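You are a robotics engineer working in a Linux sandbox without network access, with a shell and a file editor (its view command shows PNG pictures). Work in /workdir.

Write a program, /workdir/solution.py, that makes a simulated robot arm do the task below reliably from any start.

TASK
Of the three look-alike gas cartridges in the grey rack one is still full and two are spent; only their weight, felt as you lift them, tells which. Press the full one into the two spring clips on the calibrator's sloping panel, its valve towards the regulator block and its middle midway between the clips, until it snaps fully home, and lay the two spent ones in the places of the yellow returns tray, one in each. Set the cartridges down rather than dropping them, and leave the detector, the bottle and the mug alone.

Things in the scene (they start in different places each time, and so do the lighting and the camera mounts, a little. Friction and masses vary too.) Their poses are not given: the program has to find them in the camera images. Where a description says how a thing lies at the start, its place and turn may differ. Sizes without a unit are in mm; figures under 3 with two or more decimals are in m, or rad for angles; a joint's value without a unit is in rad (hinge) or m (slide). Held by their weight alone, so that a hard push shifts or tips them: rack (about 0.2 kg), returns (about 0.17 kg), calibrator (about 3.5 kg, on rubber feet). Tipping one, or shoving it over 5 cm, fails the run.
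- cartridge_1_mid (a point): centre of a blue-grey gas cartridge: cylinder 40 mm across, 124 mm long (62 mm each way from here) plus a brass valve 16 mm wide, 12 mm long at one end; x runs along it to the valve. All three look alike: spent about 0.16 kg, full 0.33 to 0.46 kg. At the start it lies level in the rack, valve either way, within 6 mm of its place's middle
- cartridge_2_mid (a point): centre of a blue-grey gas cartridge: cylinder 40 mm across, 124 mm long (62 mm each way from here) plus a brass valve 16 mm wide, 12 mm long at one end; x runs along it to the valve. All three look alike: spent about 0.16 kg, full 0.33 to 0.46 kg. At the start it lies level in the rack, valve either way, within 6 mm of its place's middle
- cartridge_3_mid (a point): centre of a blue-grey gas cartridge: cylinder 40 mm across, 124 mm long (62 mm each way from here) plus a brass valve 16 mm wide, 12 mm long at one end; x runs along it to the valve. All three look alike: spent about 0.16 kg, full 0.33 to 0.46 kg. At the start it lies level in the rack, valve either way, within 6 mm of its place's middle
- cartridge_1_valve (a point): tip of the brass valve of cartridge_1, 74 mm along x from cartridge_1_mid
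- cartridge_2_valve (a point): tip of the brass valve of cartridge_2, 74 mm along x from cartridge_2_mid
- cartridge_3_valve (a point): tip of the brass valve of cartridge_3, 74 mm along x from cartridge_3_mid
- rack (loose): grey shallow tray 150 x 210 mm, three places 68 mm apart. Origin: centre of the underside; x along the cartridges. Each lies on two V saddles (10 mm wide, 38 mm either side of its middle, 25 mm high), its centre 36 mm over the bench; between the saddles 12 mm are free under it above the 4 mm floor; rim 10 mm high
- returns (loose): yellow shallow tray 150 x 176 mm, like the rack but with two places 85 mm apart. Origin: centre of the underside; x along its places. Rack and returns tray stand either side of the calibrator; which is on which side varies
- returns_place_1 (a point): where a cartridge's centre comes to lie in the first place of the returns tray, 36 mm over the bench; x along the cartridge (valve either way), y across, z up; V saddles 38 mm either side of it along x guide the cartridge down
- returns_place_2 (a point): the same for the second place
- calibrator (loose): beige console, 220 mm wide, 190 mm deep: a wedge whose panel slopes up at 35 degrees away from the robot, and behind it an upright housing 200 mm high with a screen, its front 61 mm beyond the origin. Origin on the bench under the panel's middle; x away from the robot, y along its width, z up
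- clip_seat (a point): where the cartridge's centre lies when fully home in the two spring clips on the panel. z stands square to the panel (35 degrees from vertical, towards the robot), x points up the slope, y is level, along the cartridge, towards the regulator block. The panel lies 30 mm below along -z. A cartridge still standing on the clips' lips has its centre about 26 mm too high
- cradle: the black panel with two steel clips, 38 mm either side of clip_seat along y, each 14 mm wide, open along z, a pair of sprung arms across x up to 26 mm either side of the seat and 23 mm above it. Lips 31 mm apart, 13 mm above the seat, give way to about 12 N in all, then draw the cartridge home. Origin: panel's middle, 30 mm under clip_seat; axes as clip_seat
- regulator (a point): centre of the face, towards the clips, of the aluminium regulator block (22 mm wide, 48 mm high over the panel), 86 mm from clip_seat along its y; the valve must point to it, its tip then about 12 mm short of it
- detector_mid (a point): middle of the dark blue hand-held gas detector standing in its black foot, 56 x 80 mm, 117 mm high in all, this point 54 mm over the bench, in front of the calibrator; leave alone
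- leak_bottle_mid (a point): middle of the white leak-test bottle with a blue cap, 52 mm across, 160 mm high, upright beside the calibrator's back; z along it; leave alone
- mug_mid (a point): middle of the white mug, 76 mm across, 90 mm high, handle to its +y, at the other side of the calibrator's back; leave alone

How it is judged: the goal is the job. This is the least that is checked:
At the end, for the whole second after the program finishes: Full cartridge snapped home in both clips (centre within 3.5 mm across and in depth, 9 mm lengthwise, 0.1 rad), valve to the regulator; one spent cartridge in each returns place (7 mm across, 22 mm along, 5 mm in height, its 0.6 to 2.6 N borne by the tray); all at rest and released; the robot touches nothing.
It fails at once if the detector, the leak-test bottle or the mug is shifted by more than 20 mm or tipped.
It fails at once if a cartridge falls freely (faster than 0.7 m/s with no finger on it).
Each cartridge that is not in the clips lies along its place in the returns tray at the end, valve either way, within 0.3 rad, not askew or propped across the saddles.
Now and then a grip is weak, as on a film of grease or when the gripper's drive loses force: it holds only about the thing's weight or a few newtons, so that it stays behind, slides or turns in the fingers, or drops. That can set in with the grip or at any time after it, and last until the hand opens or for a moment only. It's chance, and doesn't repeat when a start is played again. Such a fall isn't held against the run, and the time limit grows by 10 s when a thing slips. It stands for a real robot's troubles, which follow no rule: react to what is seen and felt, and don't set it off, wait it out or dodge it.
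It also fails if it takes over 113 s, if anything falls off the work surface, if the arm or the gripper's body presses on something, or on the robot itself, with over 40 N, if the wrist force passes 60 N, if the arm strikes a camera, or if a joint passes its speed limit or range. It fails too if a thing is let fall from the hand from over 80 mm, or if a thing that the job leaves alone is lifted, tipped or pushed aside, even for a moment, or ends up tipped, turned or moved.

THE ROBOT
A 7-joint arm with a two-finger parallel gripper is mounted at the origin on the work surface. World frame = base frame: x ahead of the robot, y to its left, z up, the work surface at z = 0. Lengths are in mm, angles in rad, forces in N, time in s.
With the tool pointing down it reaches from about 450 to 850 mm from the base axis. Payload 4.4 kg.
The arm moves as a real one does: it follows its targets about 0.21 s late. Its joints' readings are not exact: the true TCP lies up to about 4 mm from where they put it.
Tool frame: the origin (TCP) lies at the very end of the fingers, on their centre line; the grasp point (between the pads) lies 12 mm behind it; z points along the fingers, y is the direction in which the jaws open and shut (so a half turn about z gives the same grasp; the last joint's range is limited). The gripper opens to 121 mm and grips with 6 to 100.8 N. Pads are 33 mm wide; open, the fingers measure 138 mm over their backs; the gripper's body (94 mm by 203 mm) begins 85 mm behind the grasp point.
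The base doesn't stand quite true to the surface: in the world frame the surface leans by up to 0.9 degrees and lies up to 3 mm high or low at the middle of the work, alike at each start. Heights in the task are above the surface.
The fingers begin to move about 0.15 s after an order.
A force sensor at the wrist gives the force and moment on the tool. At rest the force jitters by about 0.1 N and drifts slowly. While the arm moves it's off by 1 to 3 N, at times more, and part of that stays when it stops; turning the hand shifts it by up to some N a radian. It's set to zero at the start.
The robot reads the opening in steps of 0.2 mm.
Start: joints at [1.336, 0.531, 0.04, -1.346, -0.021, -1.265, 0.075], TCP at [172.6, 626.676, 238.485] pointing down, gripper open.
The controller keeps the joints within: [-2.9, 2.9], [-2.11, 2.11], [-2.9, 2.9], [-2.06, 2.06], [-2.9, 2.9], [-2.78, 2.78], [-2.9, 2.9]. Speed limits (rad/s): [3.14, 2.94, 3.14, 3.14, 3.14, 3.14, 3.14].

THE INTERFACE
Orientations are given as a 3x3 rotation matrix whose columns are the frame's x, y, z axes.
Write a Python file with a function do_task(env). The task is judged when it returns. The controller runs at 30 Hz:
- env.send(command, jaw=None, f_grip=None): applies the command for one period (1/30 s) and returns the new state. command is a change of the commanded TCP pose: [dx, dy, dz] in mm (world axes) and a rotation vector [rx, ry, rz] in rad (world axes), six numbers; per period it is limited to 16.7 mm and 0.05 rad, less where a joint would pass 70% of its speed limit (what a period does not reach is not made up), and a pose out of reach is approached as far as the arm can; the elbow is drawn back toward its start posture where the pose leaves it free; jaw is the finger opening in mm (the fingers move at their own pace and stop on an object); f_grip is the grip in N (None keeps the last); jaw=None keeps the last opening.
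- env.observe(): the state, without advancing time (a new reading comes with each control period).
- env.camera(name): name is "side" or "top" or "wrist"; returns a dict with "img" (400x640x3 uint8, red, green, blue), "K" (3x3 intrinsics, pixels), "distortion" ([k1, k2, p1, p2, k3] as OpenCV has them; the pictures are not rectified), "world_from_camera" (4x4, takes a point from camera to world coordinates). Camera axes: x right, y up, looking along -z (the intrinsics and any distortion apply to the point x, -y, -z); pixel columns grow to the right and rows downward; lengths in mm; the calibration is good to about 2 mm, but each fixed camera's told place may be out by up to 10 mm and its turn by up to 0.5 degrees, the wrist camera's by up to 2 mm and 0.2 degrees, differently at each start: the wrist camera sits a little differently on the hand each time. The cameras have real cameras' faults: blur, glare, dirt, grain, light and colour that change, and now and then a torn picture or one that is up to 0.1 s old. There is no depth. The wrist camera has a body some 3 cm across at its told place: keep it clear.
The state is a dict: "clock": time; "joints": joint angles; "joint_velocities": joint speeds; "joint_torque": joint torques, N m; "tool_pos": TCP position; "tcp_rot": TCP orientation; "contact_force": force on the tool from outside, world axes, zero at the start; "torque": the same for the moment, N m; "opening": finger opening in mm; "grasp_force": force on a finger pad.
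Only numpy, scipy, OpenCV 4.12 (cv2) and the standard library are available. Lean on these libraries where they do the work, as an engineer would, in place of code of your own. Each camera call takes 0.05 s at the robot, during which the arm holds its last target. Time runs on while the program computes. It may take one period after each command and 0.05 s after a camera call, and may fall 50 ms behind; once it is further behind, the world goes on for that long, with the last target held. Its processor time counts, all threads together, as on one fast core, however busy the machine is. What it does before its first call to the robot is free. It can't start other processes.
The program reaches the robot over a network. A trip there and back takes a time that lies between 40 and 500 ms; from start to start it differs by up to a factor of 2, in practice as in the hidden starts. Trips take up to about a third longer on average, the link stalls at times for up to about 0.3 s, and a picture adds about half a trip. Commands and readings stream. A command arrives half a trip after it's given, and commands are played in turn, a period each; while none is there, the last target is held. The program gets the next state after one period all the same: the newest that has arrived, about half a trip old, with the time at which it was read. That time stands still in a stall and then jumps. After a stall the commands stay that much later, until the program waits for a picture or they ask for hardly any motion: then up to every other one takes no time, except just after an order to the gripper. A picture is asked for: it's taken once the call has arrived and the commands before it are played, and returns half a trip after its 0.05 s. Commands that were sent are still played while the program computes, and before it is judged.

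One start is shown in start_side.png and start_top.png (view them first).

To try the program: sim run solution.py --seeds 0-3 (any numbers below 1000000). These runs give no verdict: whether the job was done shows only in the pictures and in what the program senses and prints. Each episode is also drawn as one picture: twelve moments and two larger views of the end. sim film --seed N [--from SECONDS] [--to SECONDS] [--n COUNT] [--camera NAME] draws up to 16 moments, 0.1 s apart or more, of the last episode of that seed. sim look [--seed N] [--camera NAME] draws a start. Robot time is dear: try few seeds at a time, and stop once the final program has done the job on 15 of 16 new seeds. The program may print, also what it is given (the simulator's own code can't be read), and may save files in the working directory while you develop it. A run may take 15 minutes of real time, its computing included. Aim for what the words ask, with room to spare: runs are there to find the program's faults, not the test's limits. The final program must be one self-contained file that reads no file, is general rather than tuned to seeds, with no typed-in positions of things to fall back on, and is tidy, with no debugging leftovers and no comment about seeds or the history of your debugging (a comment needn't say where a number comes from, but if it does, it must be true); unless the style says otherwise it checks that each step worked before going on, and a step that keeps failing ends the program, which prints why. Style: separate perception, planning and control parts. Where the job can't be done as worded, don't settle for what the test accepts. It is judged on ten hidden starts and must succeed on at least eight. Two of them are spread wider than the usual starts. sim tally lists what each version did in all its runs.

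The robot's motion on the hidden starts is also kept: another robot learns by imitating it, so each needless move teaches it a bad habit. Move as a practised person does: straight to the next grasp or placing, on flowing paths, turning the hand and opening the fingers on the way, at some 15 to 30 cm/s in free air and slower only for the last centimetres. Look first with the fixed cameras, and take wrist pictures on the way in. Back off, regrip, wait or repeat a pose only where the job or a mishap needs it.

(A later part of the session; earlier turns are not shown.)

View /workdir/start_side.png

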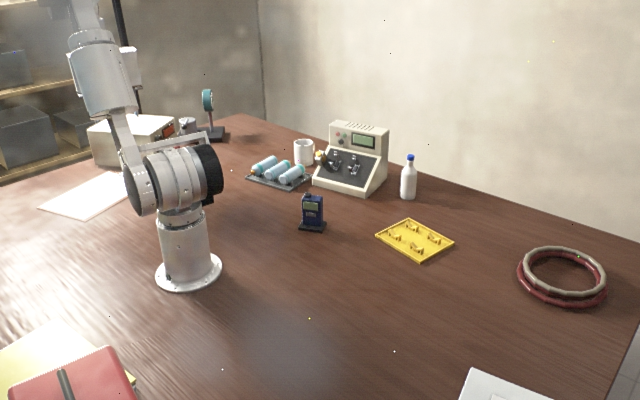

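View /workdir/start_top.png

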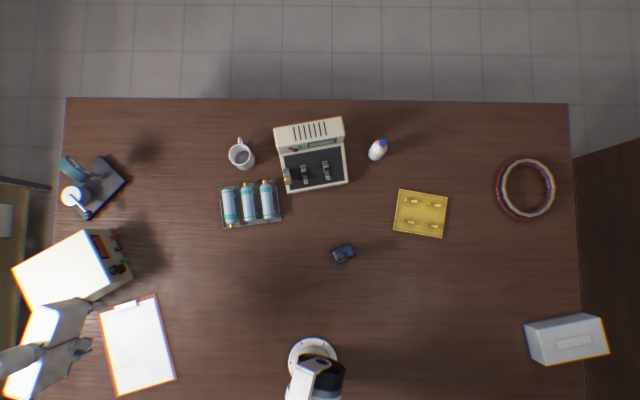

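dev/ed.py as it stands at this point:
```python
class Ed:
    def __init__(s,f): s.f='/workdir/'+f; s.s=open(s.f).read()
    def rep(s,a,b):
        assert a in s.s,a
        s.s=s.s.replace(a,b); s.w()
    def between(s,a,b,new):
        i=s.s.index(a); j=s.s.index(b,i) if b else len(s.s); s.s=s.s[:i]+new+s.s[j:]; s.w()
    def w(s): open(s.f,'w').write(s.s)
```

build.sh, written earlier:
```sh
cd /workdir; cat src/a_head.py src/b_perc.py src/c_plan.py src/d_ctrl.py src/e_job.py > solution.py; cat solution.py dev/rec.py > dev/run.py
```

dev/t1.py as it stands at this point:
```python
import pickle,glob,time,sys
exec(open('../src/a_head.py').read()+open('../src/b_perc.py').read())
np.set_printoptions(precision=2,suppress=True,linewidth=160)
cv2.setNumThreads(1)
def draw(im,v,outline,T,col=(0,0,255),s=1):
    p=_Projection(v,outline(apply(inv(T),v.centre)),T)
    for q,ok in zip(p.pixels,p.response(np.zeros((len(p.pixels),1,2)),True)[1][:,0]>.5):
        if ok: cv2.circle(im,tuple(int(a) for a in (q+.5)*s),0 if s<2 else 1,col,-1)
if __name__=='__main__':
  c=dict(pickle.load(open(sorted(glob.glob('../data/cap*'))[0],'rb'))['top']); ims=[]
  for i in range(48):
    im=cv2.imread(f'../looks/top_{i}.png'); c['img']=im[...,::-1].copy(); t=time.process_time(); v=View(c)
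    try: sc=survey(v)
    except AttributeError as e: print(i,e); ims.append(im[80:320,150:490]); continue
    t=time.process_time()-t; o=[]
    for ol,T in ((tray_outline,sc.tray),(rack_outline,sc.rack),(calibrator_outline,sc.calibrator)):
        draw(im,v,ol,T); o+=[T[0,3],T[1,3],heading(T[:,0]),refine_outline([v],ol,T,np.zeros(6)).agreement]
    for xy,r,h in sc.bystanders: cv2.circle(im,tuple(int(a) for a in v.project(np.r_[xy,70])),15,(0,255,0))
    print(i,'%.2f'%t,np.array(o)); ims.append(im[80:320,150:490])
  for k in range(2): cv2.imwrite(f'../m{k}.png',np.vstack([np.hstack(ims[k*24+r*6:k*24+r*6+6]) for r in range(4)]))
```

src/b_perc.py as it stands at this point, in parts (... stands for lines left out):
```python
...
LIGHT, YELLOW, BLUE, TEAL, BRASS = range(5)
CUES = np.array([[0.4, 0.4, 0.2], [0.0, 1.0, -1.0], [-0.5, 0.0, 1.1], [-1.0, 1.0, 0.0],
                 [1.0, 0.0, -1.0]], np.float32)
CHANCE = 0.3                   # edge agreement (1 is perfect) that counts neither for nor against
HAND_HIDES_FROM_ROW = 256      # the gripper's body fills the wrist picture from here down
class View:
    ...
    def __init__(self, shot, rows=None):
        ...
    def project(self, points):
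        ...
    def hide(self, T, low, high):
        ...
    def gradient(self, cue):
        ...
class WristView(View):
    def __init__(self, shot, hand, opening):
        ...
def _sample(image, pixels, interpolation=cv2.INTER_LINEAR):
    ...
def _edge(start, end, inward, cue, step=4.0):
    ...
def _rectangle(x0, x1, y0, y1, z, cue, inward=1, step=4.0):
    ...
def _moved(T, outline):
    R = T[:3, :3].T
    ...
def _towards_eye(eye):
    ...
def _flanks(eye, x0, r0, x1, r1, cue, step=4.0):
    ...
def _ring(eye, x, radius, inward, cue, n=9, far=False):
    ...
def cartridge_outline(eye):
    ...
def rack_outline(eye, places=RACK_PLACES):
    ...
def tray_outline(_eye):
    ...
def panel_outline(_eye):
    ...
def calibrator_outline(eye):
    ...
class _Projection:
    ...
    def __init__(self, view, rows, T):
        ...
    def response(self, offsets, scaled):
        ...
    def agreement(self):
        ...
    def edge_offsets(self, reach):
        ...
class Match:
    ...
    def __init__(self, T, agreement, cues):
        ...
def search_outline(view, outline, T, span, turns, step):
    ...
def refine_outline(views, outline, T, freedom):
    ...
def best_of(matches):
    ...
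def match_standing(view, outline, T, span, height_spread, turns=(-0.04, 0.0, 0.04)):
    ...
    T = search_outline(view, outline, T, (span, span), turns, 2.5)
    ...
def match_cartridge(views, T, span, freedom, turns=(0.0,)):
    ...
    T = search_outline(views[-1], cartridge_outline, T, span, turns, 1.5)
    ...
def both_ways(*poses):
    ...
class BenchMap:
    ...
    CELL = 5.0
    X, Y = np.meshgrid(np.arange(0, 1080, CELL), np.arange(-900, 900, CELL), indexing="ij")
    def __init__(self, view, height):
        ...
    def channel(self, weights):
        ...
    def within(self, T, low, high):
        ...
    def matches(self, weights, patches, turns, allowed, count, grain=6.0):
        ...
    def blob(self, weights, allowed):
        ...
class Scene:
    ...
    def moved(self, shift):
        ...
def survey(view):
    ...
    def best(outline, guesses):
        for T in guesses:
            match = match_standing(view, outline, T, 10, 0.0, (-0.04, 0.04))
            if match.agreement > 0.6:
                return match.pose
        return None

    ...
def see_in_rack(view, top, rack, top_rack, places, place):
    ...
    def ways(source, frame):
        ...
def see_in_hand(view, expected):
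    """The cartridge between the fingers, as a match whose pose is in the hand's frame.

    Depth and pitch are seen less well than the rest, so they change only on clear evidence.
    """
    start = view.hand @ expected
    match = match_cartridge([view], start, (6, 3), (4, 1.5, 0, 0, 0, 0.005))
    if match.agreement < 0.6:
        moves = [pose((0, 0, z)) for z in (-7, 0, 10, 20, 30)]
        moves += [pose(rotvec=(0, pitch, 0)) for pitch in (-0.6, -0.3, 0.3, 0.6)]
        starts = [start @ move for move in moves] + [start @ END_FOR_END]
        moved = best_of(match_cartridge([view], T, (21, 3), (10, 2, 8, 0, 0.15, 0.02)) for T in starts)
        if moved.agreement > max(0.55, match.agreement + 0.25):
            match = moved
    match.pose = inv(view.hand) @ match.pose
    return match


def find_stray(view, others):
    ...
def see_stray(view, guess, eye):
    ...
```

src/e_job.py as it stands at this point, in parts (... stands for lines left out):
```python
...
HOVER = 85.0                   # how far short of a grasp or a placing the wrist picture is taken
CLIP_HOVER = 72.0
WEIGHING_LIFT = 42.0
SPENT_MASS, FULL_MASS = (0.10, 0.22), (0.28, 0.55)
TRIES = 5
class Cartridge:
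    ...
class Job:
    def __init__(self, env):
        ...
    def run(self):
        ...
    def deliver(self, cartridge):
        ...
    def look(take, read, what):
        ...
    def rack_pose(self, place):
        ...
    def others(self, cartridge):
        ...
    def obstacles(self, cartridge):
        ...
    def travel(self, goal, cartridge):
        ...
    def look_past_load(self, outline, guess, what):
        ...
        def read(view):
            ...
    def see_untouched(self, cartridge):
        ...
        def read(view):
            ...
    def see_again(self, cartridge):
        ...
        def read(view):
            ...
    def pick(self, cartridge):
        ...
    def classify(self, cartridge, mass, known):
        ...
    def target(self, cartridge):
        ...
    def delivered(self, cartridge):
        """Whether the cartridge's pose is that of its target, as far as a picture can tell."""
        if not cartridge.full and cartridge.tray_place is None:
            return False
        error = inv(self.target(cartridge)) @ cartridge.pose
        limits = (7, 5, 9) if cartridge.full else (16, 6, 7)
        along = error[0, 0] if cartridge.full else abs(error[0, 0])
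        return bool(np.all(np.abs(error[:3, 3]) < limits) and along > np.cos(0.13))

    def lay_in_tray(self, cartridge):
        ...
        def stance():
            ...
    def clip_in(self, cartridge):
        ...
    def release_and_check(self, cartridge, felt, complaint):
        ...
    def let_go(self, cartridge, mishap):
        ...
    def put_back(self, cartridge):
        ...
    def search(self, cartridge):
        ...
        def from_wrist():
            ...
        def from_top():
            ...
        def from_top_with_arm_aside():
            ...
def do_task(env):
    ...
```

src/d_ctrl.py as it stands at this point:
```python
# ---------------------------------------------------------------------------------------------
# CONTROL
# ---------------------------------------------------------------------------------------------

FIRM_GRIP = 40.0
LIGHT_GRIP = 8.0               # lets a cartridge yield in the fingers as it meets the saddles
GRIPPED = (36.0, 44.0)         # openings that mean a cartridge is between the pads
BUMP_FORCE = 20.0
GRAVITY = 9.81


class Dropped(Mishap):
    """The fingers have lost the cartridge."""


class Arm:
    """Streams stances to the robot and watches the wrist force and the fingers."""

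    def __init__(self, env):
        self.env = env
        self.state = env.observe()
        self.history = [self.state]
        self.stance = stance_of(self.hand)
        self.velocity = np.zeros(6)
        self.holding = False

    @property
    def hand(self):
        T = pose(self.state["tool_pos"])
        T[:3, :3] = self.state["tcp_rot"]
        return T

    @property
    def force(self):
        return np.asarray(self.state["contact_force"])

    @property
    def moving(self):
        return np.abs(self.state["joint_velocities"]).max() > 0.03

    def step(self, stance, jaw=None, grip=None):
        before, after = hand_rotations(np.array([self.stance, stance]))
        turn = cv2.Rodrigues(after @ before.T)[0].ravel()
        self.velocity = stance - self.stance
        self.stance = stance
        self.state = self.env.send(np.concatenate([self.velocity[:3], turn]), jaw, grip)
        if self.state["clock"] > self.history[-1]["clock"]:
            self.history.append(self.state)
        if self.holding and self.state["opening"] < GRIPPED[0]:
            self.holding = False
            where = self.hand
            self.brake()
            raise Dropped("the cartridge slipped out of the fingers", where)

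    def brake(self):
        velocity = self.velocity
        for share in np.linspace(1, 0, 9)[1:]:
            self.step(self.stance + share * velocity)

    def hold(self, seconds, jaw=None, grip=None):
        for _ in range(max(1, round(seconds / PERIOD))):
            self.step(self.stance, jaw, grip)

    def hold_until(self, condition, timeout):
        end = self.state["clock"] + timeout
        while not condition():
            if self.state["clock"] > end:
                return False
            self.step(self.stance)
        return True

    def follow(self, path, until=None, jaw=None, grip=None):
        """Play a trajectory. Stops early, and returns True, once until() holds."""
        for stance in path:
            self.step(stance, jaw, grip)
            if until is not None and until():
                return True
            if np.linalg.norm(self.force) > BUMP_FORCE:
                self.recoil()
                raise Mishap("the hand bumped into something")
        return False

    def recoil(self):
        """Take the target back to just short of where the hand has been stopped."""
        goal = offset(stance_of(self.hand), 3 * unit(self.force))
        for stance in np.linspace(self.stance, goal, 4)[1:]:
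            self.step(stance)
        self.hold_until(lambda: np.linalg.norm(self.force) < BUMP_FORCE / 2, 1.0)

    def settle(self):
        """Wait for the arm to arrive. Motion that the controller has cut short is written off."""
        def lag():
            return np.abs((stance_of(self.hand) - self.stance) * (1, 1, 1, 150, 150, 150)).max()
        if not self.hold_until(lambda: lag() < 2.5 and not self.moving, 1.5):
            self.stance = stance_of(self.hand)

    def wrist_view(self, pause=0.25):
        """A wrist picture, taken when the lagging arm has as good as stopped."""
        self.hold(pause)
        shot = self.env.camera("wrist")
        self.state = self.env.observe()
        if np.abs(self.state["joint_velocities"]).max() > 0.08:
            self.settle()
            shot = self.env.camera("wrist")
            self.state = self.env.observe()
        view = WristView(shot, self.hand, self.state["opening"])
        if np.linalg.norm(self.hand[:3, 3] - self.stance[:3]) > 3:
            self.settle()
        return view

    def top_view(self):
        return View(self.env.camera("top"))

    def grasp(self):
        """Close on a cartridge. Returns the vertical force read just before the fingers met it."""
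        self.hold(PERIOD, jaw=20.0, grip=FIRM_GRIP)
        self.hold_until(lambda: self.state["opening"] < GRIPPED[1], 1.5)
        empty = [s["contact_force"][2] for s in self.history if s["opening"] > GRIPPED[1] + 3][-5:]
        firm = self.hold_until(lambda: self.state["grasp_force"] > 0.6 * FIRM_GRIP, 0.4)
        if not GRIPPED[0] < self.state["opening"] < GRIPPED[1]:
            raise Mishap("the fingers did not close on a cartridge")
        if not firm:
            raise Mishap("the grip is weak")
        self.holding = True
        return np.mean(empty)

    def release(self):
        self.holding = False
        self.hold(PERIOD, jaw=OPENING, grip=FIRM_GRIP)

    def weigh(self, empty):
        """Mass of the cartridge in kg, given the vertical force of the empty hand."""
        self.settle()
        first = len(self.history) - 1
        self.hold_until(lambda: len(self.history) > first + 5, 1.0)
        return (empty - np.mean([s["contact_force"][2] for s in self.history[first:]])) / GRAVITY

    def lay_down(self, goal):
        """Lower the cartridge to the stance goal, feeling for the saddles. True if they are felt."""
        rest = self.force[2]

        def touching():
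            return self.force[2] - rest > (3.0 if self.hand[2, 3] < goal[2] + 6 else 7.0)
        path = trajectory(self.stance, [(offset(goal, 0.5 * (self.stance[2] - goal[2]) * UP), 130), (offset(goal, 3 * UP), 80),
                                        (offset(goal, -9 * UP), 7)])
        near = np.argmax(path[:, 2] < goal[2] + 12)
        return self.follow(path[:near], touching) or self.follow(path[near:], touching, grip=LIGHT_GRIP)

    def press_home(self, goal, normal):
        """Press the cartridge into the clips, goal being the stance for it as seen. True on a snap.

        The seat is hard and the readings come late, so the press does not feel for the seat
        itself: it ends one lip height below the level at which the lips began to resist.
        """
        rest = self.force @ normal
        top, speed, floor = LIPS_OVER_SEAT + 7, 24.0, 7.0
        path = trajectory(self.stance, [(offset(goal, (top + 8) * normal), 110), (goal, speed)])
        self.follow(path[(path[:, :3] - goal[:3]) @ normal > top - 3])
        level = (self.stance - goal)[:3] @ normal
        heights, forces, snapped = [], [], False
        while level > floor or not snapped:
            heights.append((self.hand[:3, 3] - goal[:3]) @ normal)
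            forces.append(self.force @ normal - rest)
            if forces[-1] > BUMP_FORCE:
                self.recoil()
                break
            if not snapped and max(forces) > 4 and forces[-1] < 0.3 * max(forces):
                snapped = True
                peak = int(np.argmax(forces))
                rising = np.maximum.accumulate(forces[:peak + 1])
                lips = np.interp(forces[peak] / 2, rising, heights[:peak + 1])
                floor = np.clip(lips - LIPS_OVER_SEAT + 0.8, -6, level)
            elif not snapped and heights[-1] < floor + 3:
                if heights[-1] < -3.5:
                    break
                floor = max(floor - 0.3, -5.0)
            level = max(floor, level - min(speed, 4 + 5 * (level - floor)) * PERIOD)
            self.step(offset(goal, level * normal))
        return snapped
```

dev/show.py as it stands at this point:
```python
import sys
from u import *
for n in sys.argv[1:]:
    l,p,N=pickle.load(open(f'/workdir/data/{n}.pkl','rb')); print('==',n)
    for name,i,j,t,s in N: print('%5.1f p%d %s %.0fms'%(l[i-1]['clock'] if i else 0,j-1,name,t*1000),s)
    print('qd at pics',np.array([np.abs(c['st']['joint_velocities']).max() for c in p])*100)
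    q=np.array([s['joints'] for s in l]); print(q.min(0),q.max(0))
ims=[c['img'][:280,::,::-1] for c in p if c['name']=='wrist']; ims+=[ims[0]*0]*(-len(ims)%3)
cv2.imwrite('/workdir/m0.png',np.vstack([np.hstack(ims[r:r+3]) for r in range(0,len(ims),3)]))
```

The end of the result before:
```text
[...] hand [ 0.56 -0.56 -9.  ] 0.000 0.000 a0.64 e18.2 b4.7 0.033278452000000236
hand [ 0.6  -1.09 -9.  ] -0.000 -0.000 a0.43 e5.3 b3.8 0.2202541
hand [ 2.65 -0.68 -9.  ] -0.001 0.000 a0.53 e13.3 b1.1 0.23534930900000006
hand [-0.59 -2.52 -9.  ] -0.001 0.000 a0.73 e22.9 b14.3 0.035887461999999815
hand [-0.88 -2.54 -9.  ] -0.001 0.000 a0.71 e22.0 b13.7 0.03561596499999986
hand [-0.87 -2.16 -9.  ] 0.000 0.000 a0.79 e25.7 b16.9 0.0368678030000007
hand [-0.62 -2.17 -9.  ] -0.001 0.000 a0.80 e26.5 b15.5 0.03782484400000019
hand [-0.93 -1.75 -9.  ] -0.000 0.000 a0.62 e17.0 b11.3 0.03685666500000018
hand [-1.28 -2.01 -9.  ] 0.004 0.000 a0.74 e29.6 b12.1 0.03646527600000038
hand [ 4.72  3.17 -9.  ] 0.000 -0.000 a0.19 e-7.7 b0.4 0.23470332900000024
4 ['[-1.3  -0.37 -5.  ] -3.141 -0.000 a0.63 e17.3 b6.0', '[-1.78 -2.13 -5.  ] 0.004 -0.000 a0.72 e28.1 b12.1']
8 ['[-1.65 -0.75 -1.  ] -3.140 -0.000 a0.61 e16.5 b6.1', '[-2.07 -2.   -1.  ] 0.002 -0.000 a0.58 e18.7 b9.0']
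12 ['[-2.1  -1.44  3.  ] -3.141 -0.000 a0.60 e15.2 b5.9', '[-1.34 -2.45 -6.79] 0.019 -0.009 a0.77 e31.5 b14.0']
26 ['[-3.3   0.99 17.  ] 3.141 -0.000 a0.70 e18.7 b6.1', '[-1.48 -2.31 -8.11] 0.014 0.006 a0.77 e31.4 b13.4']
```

```bash
cd /workdir/dev; python3 - <<'E'
from ed import Ed
e=Ed('src/b_perc.py')
e.rep("match.agreement < 0.6:","match.agreement < 0.55:")
e.rep("T, (21, 3), (10, 2, 8, 0, 0.15, 0.02))","T, (21, 7.5), (10, 4, 8, 0, 0.15, 0.02))")
e.rep("match.agreement > 0.6:","match.agreement > 0.55:")
e=Ed('src/e_job.py'); e.rep("(7, 5, 9) if","(7, 4, 9) if")
e=Ed('src/d_ctrl.py'); e.rep("        return snapped\n","        return snapped and min(forces[int(np.argmax(forces)):]) < 0\n")
e=Ed('dev/show.py')
e.rep("in N: print(","in N:\n      if name not in SKIP: print(")
e.rep("for n in sys","import os\nSKIP=os.environ.get('SKIP','match_cartridge plan_route survey').split()\nims=[]\nfor n in sys")
e.between("ims=[c['img']",None,"""    k=[c['img'][20:265,140:500,::-1] for c in p if c['name']=='wrist']; ims+=k+[k[0]*0]*(-len(k)%5)
cv2.imwrite('/workdir/m0.png',np.vstack([np.hstack(ims[r:r+5]) for r in range(0,len(ims),5)]))
""")
E
cat > ../go.sh <<'E'
cd /workdir; sh build.sh; sim run dev/run.py --seeds $1 | grep -v drawn | tee out.txt; cat out.txt >> all.txt
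E
cd ..; sh go.sh 2-5; cd dev; python3 show.py $(awk '/rec r/{print $2}' ../out.txt) | grep -v '^  0.0'
```

View /workdir/m0.png

```text
seed 2: ran (44.37 s, 0.29 s of it while the program computed)
  peaks (forces smoothed over 0.04 s; joint_speed as a share of its limit): {'wrist_N': 27.96, 'joint_speed': 0.29}
  printed:
    rec r1855808638
    9.6 s: weighed 0.19 kg
    23.0 s: weighed 0.42 kg
    Done: the full cartridge is in the clips and the spent ones are in the tray.
seed 3: ran (52.34 s, 0.33 s of it while the program computed)
  peaks (forces smoothed over 0.04 s; joint_speed as a share of its limit): {'wrist_N': 32.05, 'joint_speed': 0.29}
  printed:
    rec r1856462517
    9.1 s: weighed 0.38 kg
    28.3 s: the cartridge does not lie in its place in the tray
    Done: the full cartridge is in the clips and the spent ones are in the tray.
seed 4: ran (49.21 s, 0.37 s of it while the program computed)
  peaks (forces smoothed over 0.04 s; joint_speed as a share of its limit): {'wrist_N': 37.88, 'joint_speed': 0.37}
  printed:
    rec r1855698612
    8.3 s: weighed 0.44 kg
    38.2 s: the cartridge does not lie in its place in the tray
    Done: the full cartridge is in the clips and the spent ones are in the tray.
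seed 5: ran (37.7 s, 0.33 s of it while the program computed)
  peaks (forces smoothed over 0.04 s; joint_speed as a share of its limit): {'wrist_N': 27.84, 'joint_speed': 0.2}
  printed:
    rec r1855526876
    6.6 s: weighed 0.45 kg
    Done: the full cartridge is in the clips and the spent ones are in the tray.
4 run
== r1855808638
  5.0 p1 match_standing 135ms <lambda> from [ 458.9 -371.8   -0. ] yaw -0.179 pit -0.000 -> [ 447.1 -378.3   -1.1] yaw -0.173 pit -0.001 a0.93 e117.3 b0.0
  9.6 p1 choose_stance 14ms [479.84 279.62  27.03  -0.14  -0.    -0.  ]
 12.7 p2 see_in_hand 40ms [ 0.  0. -9.] yaw 0.000 pit 0.000 -> [-0.8 -1.5 -9. ] yaw 0.002 pit 0.000 a0.67 e19.4 b15.9
 12.7 p2 match_standing 40ms tray_outline from [473.7 237.6  -0. ] yaw -0.144 pit 0.000 -> [476.  239.7  -1.6] yaw -0.135 pit -0.000 a0.98 e50.2 b0.0
 12.7 p2 choose_stance 20ms [482.22 280.22  25.46  -0.13   0.     0.  ]
 15.1 p2 lay_down 107ms felt True at -0.5 cmd -3.7
 15.4 p3 see_in_hand 36ms [-0.8 -1.5 -9. ] yaw 0.002 pit 0.000 -> [-0.5 -1.4 -9. ] yaw -0.001 pit 0.000 a0.67 e24.7 b16.9
 15.4 p3 delivered 0ms True [ 0.3 -0.3 -3.9] yaw 0.003 pit -0.000
 15.4 p3 choose_stance 28ms [ 447.15 -378.25   25.89   -0.17    0.      0.  ]
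 19.3 p4 match_standing 56ms <lambda> from [ 447.1 -378.3   -1.1] yaw -0.173 pit -0.001 -> [ 446.5 -378.    -2.3] yaw -0.173 pit -0.001 a0.94 e105.2 b0.0
 25.5 p5 see_in_hand 36ms [ 0.  0. -9.] yaw 0.000 pit 0.000 -> [ 0.1 -1.1 -9. ] yaw -0.001 pit -0.000 a0.85 e29.1 b16.4
 25.5 p5 match_standing 52ms panel_outline from [627.3 -14.7   0. ] yaw -0.160 pit 0.002 -> [627.6 -14.9   2. ] yaw -0.156 pit 0.002 a0.88 e49.4 b0.0
 28.8 p5 press_home 174ms (np.False_, -1.8925990048171932, array([614.64, -12.91,  88.56,   1.41,  -0.06,  -0.37]), array([-0.57,  0.09,  0.82]))
 29.1 p6 see_in_hand 35ms [ 0.1 -1.1 -9. ] yaw -0.001 pit -0.000 -> [ 1.  -3.1 -9. ] yaw -0.002 pit -0.000 a0.80 e33.5 b10.4
 29.1 p6 delivered 0ms True [ 0.4  0.1 -1.4] yaw -0.001 pit 0.000
 29.1 p6 choose_stance 32ms [ 434.79 -444.96   24.77   -0.17    0.      0.  ]
 32.4 p7 match_standing 59ms <lambda> from [ 446.5 -378.    -2.3] yaw -0.173 pit -0.001 -> [ 445.9 -377.4   -3.2] yaw -0.175 pit -0.001 a0.94 e85.1 b0.0
 34.8 p7 choose_stance 19ms [470.05 196.13  25.51  -0.13  -0.16   0.02]
 38.3 p8 see_in_hand 36ms [ 0.  0. -9.] yaw -3.142 pit 0.000 -> [ 0.4  0.4 -9. ] yaw -3.141 pit 0.000 a0.70 e15.0 b6.8
 38.3 p8 match_standing 36ms tray_outline from [476.  239.7  -1.6] yaw -0.135 pit -0.000 -> [475.2 239.1  -1.4] yaw -0.134 pit -0.001 a0.92 e46.2 b0.0
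 38.3 p8 choose_stance 16ms [469.07 195.99  25.61  -0.13  -0.16   0.02]
 40.9 p8 lay_down 119ms felt True at -2.2 cmd -5.5
 41.2 p9 see_in_hand 36ms [ 0.4  0.4 -9. ] yaw -3.141 pit 0.000 -> [ 0.6  0.4 -9. ] yaw -3.141 pit 0.000 a0.66 e19.6 b7.9
 41.2 p9 delivered 0ms True [ 0.4 -0.  -5.6] yaw 3.142 pit -0.000
qd at pics [0.08 6.19 1.03 0.45 2.05 2.14 1.27 6.84 1.02 0.3 ]
[-0.64  0.27 -0.49 -2.05 -0.1  -1.27 -1.34] [ 1.34  0.75  0.1  -1.35  0.31 -0.3   0.74]
== r1856462517
  4.6 p1 match_standing 128ms <lambda> from [ 478.2 -298.7   -0. ] yaw -0.140 pit -0.000 -> [ 476.2 -296.7   -0.7] yaw -0.130 pit -0.001 a0.91 e123.0 b0.0
 11.8 p2 see_in_hand 35ms [ 0.  0. -9.] yaw 0.000 pit 0.000 -> [ 0.2 -1.1 -9. ] yaw -0.000 pit -0.000 a0.75 e23.7 b12.5
 11.8 p2 match_standing 40ms panel_outline from [615.8 -17.6  -0. ] yaw 0.038 pit 0.000 -> [614.1 -17.4   3.5] yaw 0.041 pit -0.000 a0.89 e54.9 b0.0
 14.8 p2 press_home 154ms (np.True_, -1.7096682325521175, array([601.21, -18.02,  90.11,   1.61,   0.01,  -0.37]), array([-0.57, -0.02,  0.82]))
 15.2 p3 see_in_hand 36ms [ 0.2 -1.1 -9. ] yaw -0.000 pit -0.000 -> [-0.1 -1.3 -9. ] yaw -0.001 pit 0.000 a0.65 e23.8 b7.5
 15.2 p3 delivered 0ms True [-0.4 -0.3 -1.6] yaw 0.000 pit 0.000
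 15.2 p3 choose_stance 32ms [ 476.23 -296.89   26.33   -0.13    0.      0.  ]
 18.6 p4 match_standing 56ms <lambda> from [ 476.2 -296.7   -0.7] yaw -0.130 pit -0.001 -> [ 475.8 -296.    -1.2] yaw -0.129 pit -0.001 a0.95 e107.7 b0.0
 20.9 p4 choose_stance 16ms [424.21 365.66  27.03   0.     0.    -0.  ]
 24.4 p5 see_in_hand 267ms [ 0.  0. -9.] yaw -3.142 pit 0.000 -> [-0.9 -1.8  1. ] yaw -3.138 pit -0.059 a0.87 e23.2 b6.9
 24.4 p5 match_standing 36ms tray_outline from [424.3 323.2   0. ] yaw 0.003 pit 0.000 -> [427.7 327.8  -1.1] yaw 0.012 pit -0.000 a0.99 e65.9 b0.0
 24.4 p5 choose_stance 15ms [428.03 368.46  36.04   0.02   0.    -0.06]
 27.6 p5 lay_down 170ms felt False at -7.2 cmd -9.0
 28.0 p6 see_in_hand 38ms [-0.9 -1.8  1. ] yaw -3.138 pit -0.059 -> [-0.  -1.5  1.1] yaw -3.138 pit -0.059 a0.69 e21.5 b7.3
 28.0 p6 delivered 0ms False [ 0.9 -0.4 -9.1] yaw -3.141 pit 0.000
 28.4 p6 choose_stance 32ms [428.06 369.85  16.85   0.01  -0.     0.  ]
 32.8 p7 choose_stance 16ms [427.18 370.26  25.94   0.01  -0.     0.  ]
 34.0 p8 see_in_hand 32ms [ 0.  0. -9.] yaw -3.142 pit 0.000 -> [-0.7 -2.2 -9. ] yaw -3.141 pit -0.000 a0.69 e15.2 b7.0
 34.0 p8 match_standing 36ms tray_outline from [427.7 327.8  -1.1] yaw 0.012 pit -0.000 -> [427.7 329.4  -1.4] yaw 0.016 pit -0.000 a0.98 e53.0 b0.0
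 34.0 p8 choose_stance 16ms [427.73 369.71  25.67   0.02  -0.     0.  ]
 36.2 p8 lay_down 97ms felt True at 0.4 cmd -2.9
 36.5 p9 see_in_hand 40ms [-0.7 -2.2 -9. ] yaw -3.141 pit -0.000 -> [ 1.8 -2.2 -9. ] yaw 3.139 pit -0.000 a0.80 e27.3 b8.5
 36.5 p9 delivered 0ms True [ 2.4 -0.4 -3.2] yaw -3.140 pit 0.001
 36.5 p9 choose_stance 32ms [ 467.04 -363.55   25.5    -0.13    0.      0.  ]
 40.6 p10 match_standing 48ms <lambda> from [ 475.8 -296.    -1.2] yaw -0.129 pit -0.001 -> [ 475.2 -294.8   -2.1] yaw -0.130 pit -0.002 a0.93 e86.9 b0.0
 42.9 p10 choose_stance 16ms [428.34 286.92  25.61   0.02  -0.     0.  ]
 46.4 p11 see_in_hand 28ms [ 0.  0. -9.] yaw 0.000 pit 0.000 -> [-0.4 -1.5 -9. ] yaw 0.000 pit 0.000 a0.68 e20.4 b16.1
 46.4 p11 match_standing 24ms tray_outline from [427.7 329.4  -1.4] yaw 0.016 pit -0.000 -> [426.8 329.1  -1. ] yaw 0.016 pit -0.001 a0.98 e51.0 b0.0
 46.4 p11 choose_stance 8ms [427.9  285.06  25.96   0.02  -0.     0.  ]
 48.9 p11 lay_down 120ms felt True at -1.8 cmd -4.8
 49.2 p12 see_in_hand 27ms [-0.4 -1.5 -9. ] yaw 0.000 pit 0.000 -> [-0.6 -1.9 -9. ] yaw -0.000 pit -0.000 a0.70 e27.1 b15.9
 49.2 p12 delivered 0ms True [-0.3  0.1 -5. ] yaw 0.001 pit -0.000
qd at pics [0.2  5.66 1.95 0.27 5.12 0.55 0.29 0.74 0.61 0.45 2.94 2.26 0.88]
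[-0.54  0.26 -0.48 -2.05 -0.02 -1.27 -1.75] [ 1.34  0.69  0.08 -1.35  0.34 -0.3   0.79]
== r1855698612
  4.3 p1 match_standing 155ms <lambda> from [ 465.4 -226.1   -0. ] yaw -0.129 pit -0.000 -> [ 473.6 -233.8   -2.3] yaw -0.122 pit -0.001 a0.91 e133.7 b0.0
 11.3 p3 see_in_hand 32ms [ 0.  0. -9.] yaw -3.142 pit 0.000 -> [ 0.5 -1.5 -9. ] yaw -3.142 pit -0.000 a0.74 e17.1 b9.1
 11.3 p3 match_standing 40ms panel_outline from [676.5  -6.1   0. ] yaw -0.173 pit 0.003 -> [678.2  -1.6   0.7] yaw -0.154 pit 0.003 a0.83 e78.6 b0.0
 14.1 p3 press_home 150ms (np.True_, 0.002487675822704567, array([662.91,   1.37,  86.27,  -1.72,  -0.06,  -0.37]), array([-0.57,  0.09,  0.82]))
 14.4 p4 see_in_hand 48ms [ 0.5 -1.5 -9. ] yaw -3.142 pit -0.000 -> [ 0.1 -1.1 -9. ] yaw 3.141 pit -0.000 a0.66 e19.4 b9.1
 14.4 p4 delivered 0ms True [0.3 0.3 0. ] yaw 0.001 pit -0.000
 14.4 p4 choose_stance 40ms [ 473.57 -233.88   24.7    -0.12    0.      0.  ]
 17.5 p5 match_standing 56ms <lambda> from [ 473.6 -233.8   -2.3] yaw -0.122 pit -0.001 -> [ 473.  -232.6   -3.3] yaw -0.120 pit -0.001 a0.90 e98.3 b0.0
 19.6 p5 choose_stance 12ms [457.69 412.4   27.    -0.02  -0.    -0.  ]
 23.1 p6 see_in_hand 275ms [ 0.  0. -9.] yaw 0.000 pit 0.000 -> [ 1.7  0.3 -9. ] yaw -0.002 pit 0.000 a0.49 e10.0 b4.1
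 23.1 p6 match_standing 36ms tray_outline from [456.8 369.9   0. ] yaw -0.020 pit 0.000 -> [455.1 378.9  -1.4] yaw -0.004 pit -0.000 a0.98 e51.0 b0.0
 23.1 p6 choose_stance 16ms [453.59 421.77  25.62  -0.01   0.     0.  ]
 24.7 p6 lay_down 88ms felt True at 9.8 cmd 1.0
 25.1 p7 see_in_hand 44ms [ 1.7  0.3 -9. ] yaw -0.002 pit 0.000 -> [ 1.9 -0.3 -9. ] yaw -0.000 pit 0.000 a0.61 e20.8 b10.3
 25.1 p7 delivered 0ms True [0.2 0.5 0.7] yaw -0.001 pit -0.000
 25.1 p7 choose_stance 32ms [ 464.89 -300.13   23.61   -0.12    0.      0.  ]
 29.1 p8 match_standing 62ms <lambda> from [ 473.  -232.6   -3.3] yaw -0.120 pit -0.001 -> [ 472.1 -231.7   -4. ] yaw -0.121 pit -0.002 a0.92 e83.1 b0.0
 31.2 p8 choose_stance 16ms [454.9  336.45  25.62  -0.     0.     0.  ]
 34.6 p9 see_in_hand 40ms [ 0.  0. -9.] yaw 0.000 pit 0.000 -> [-0.6 -2.6 -9. ] yaw 0.000 pit 0.000 a0.67 e19.7 b14.4
 34.6 p9 match_standing 40ms tray_outline from [455.1 378.9  -1.4] yaw -0.004 pit -0.000 -> [454.5 378.9   0.7] yaw -0.004 pit -0.000 a0.92 e46.7 b0.0
 34.6 p9 choose_stance 20ms [454.98 333.86  27.75  -0.     0.     0.  ]
 37.5 p9 lay_down 126ms felt True at -4.4 cmd -7.0
 37.8 p10 see_in_hand 23ms [-0.6 -2.6 -9. ] yaw 0.000 pit 0.000 -> [-0.3 -3.2 -9. ] yaw -0.001 pit 0.000 a0.68 e25.2 b15.2
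 37.8 p10 delivered 0ms False [ 0.4  0.3 -7.2] yaw 0.001 pit -0.000
 38.3 p10 choose_stance 22ms [454.7  336.71  20.52  -0.     0.     0.  ]
 42.6 p11 choose_stance 19ms [454.35 336.41  27.75  -0.     0.     0.  ]
 43.8 p12 see_in_hand 48ms [ 0.  0. -9.] yaw 0.000 pit 0.000 -> [-0.5 -2.6 -9. ] yaw 0.001 pit 0.000 a0.71 e21.5 b15.0
 43.8 p12 match_standing 32ms tray_outline from [454.5 378.9   0.7] yaw -0.004 pit -0.000 -> [454.4 379.5   0.8] yaw -0.002 pit -0.000 a0.92 e46.5 b0.0
 43.8 p12 choose_stance 8ms [454.78 334.43  27.85  -0.     0.     0.  ]
 45.9 p12 lay_down 105ms felt True at -0.1 cmd -2.9
 46.2 p13 see_in_hand 48ms [-0.5 -2.6 -9. ] yaw 0.001 pit 0.000 -> [ 1.2 -3.1 -9. ] yaw -0.001 pit 0.000 a0.67 e25.2 b12.7
 46.2 p13 delivered 0ms True [ 1.6 -0.  -3.2] yaw 0.002 pit -0.001
qd at pics [0.22 5.   8.29 4.85 3.98 3.44 3.04 1.66 2.26 1.88 0.84 0.75 0.33 0.37]
[-0.43  0.27 -0.65 -1.94 -0.06 -1.27 -0.47] [ 1.34  0.69  0.1  -1.35  0.51 -0.4   1.61]
== r1855526876
  2.9 p1 match_standing 140ms <lambda> from [497.5 346.7  -0. ] yaw -0.186 pit -0.000 -> [492.  352.2  -0.5] yaw -0.170 pit 0.000 a0.55 e49.0 b0.0
  9.1 p2 see_in_hand 40ms [ 0.  0. -9.] yaw -3.142 pit 0.000 -> [-0.5 -0.7 -9. ] yaw -3.141 pit -0.000 a0.75 e17.7 b9.4
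  9.1 p2 match_standing 40ms panel_outline from [659.4  21.1   0. ] yaw -0.089 pit 0.003 -> [667.1  12.5   2.3] yaw -0.078 pit 0.003 a0.90 e81.2 b0.0
 12.0 p2 press_home 135ms (np.True_, 0.7861065012707374, array([652.2 ,  13.26,  88.21,  -1.65,  -0.03,  -0.37]), array([-0.57,  0.05,  0.82]))
 12.3 p3 see_in_hand 37ms [-0.5 -0.7 -9. ] yaw -3.141 pit -0.000 -> [-0.3 -0.7 -9. ] yaw -3.141 pit -0.000 a0.60 e16.0 b9.1
 12.3 p3 delivered 0ms True [-0.1 -0.2  0.6] yaw -0.000 pit -0.000
 12.3 p3 choose_stance 33ms [480.41 285.12  26.34  -0.17  -0.    -0.  ]
 15.3 p4 match_standing 48ms <lambda> from [492.  352.2  -0.5] yaw -0.170 pit 0.000 -> [499.  351.1  -6.4] yaw -0.178 pit 0.001 a0.71 e73.0 b0.0
 17.5 p4 choose_stance 19ms [ 482.6  -285.4    27.04   -0.11   -0.     -0.  ]
 20.7 p5 see_in_hand 36ms [ 0.  0. -9.] yaw 0.000 pit 0.000 -> [-0.1 -1.4 -9. ] yaw 0.001 pit -0.000 a0.65 e18.4 b13.4
 20.7 p5 match_standing 32ms tray_outline from [ 487.4 -243.2    0. ] yaw -0.113 pit 0.000 -> [ 495.8 -252.8   -3. ] yaw -0.101 pit 0.000 a0.96 e60.2 b0.0
 20.7 p5 choose_stance 16ms [ 491.47 -296.46   24.05   -0.1    -0.     -0.  ]
 22.6 p5 lay_down 89ms felt True at 2.9 cmd -0.7
 22.9 p6 see_in_hand 36ms [-0.1 -1.4 -9. ] yaw 0.001 pit -0.000 -> [ 0.7 -1.  -9. ] yaw 0.003 pit -0.000 a0.69 e26.0 b14.8
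 22.9 p6 delivered 0ms True [ 1.  -0.4 -0.6] yaw -0.001 pit 0.000
 22.9 p6 choose_stance 40ms [498.96 351.1   20.64  -0.18  -0.    -0.  ]
 26.7 p7 match_standing 60ms <lambda> from [499.  351.1  -6.4] yaw -0.178 pit 0.001 -> [499.5 351.5  -5.5] yaw -0.176 pit 0.001 a0.89 e84.4 b0.0
 28.7 p7 choose_stance 16ms [ 500.07 -210.48   23.97   -0.1    -0.     -0.  ]
 32.0 p8 see_in_hand 36ms [ 0.  0. -9.] yaw 0.000 pit 0.000 -> [-0.5 -0.9 -9. ] yaw -0.000 pit -0.000 a0.69 e20.6 b15.0
 32.0 p8 match_standing 28ms tray_outline from [ 495.8 -252.8   -3. ] yaw -0.101 pit 0.000 -> [ 496.4 -253.3   -3. ] yaw -0.099 pit 0.000 a0.95 e36.3 b0.0
 32.0 p8 choose_stance 8ms [ 501.04 -211.95   24.     -0.1    -0.     -0.  ]
 34.3 p8 lay_down 112ms felt True at -1.3 cmd -4.3
 34.6 p9 see_in_hand 40ms [-0.5 -0.9 -9. ] yaw -0.000 pit -0.000 -> [-0.2 -1.2 -9. ] yaw -0.003 pit -0.000 a0.79 e32.7 b16.7
 34.6 p9 delivered 0ms True [ 0.3  0.3 -4.4] yaw 0.002 pit 0.000
qd at pics [0.17 6.28 0.6  1.74 1.8  1.41 0.53 1.22 0.99 0.27]
[-0.44  0.34 -0.46 -1.89 -0.05 -1.27 -0.43] [ 1.34  0.78  0.07 -1.35  0.3  -0.38  1.56]
```

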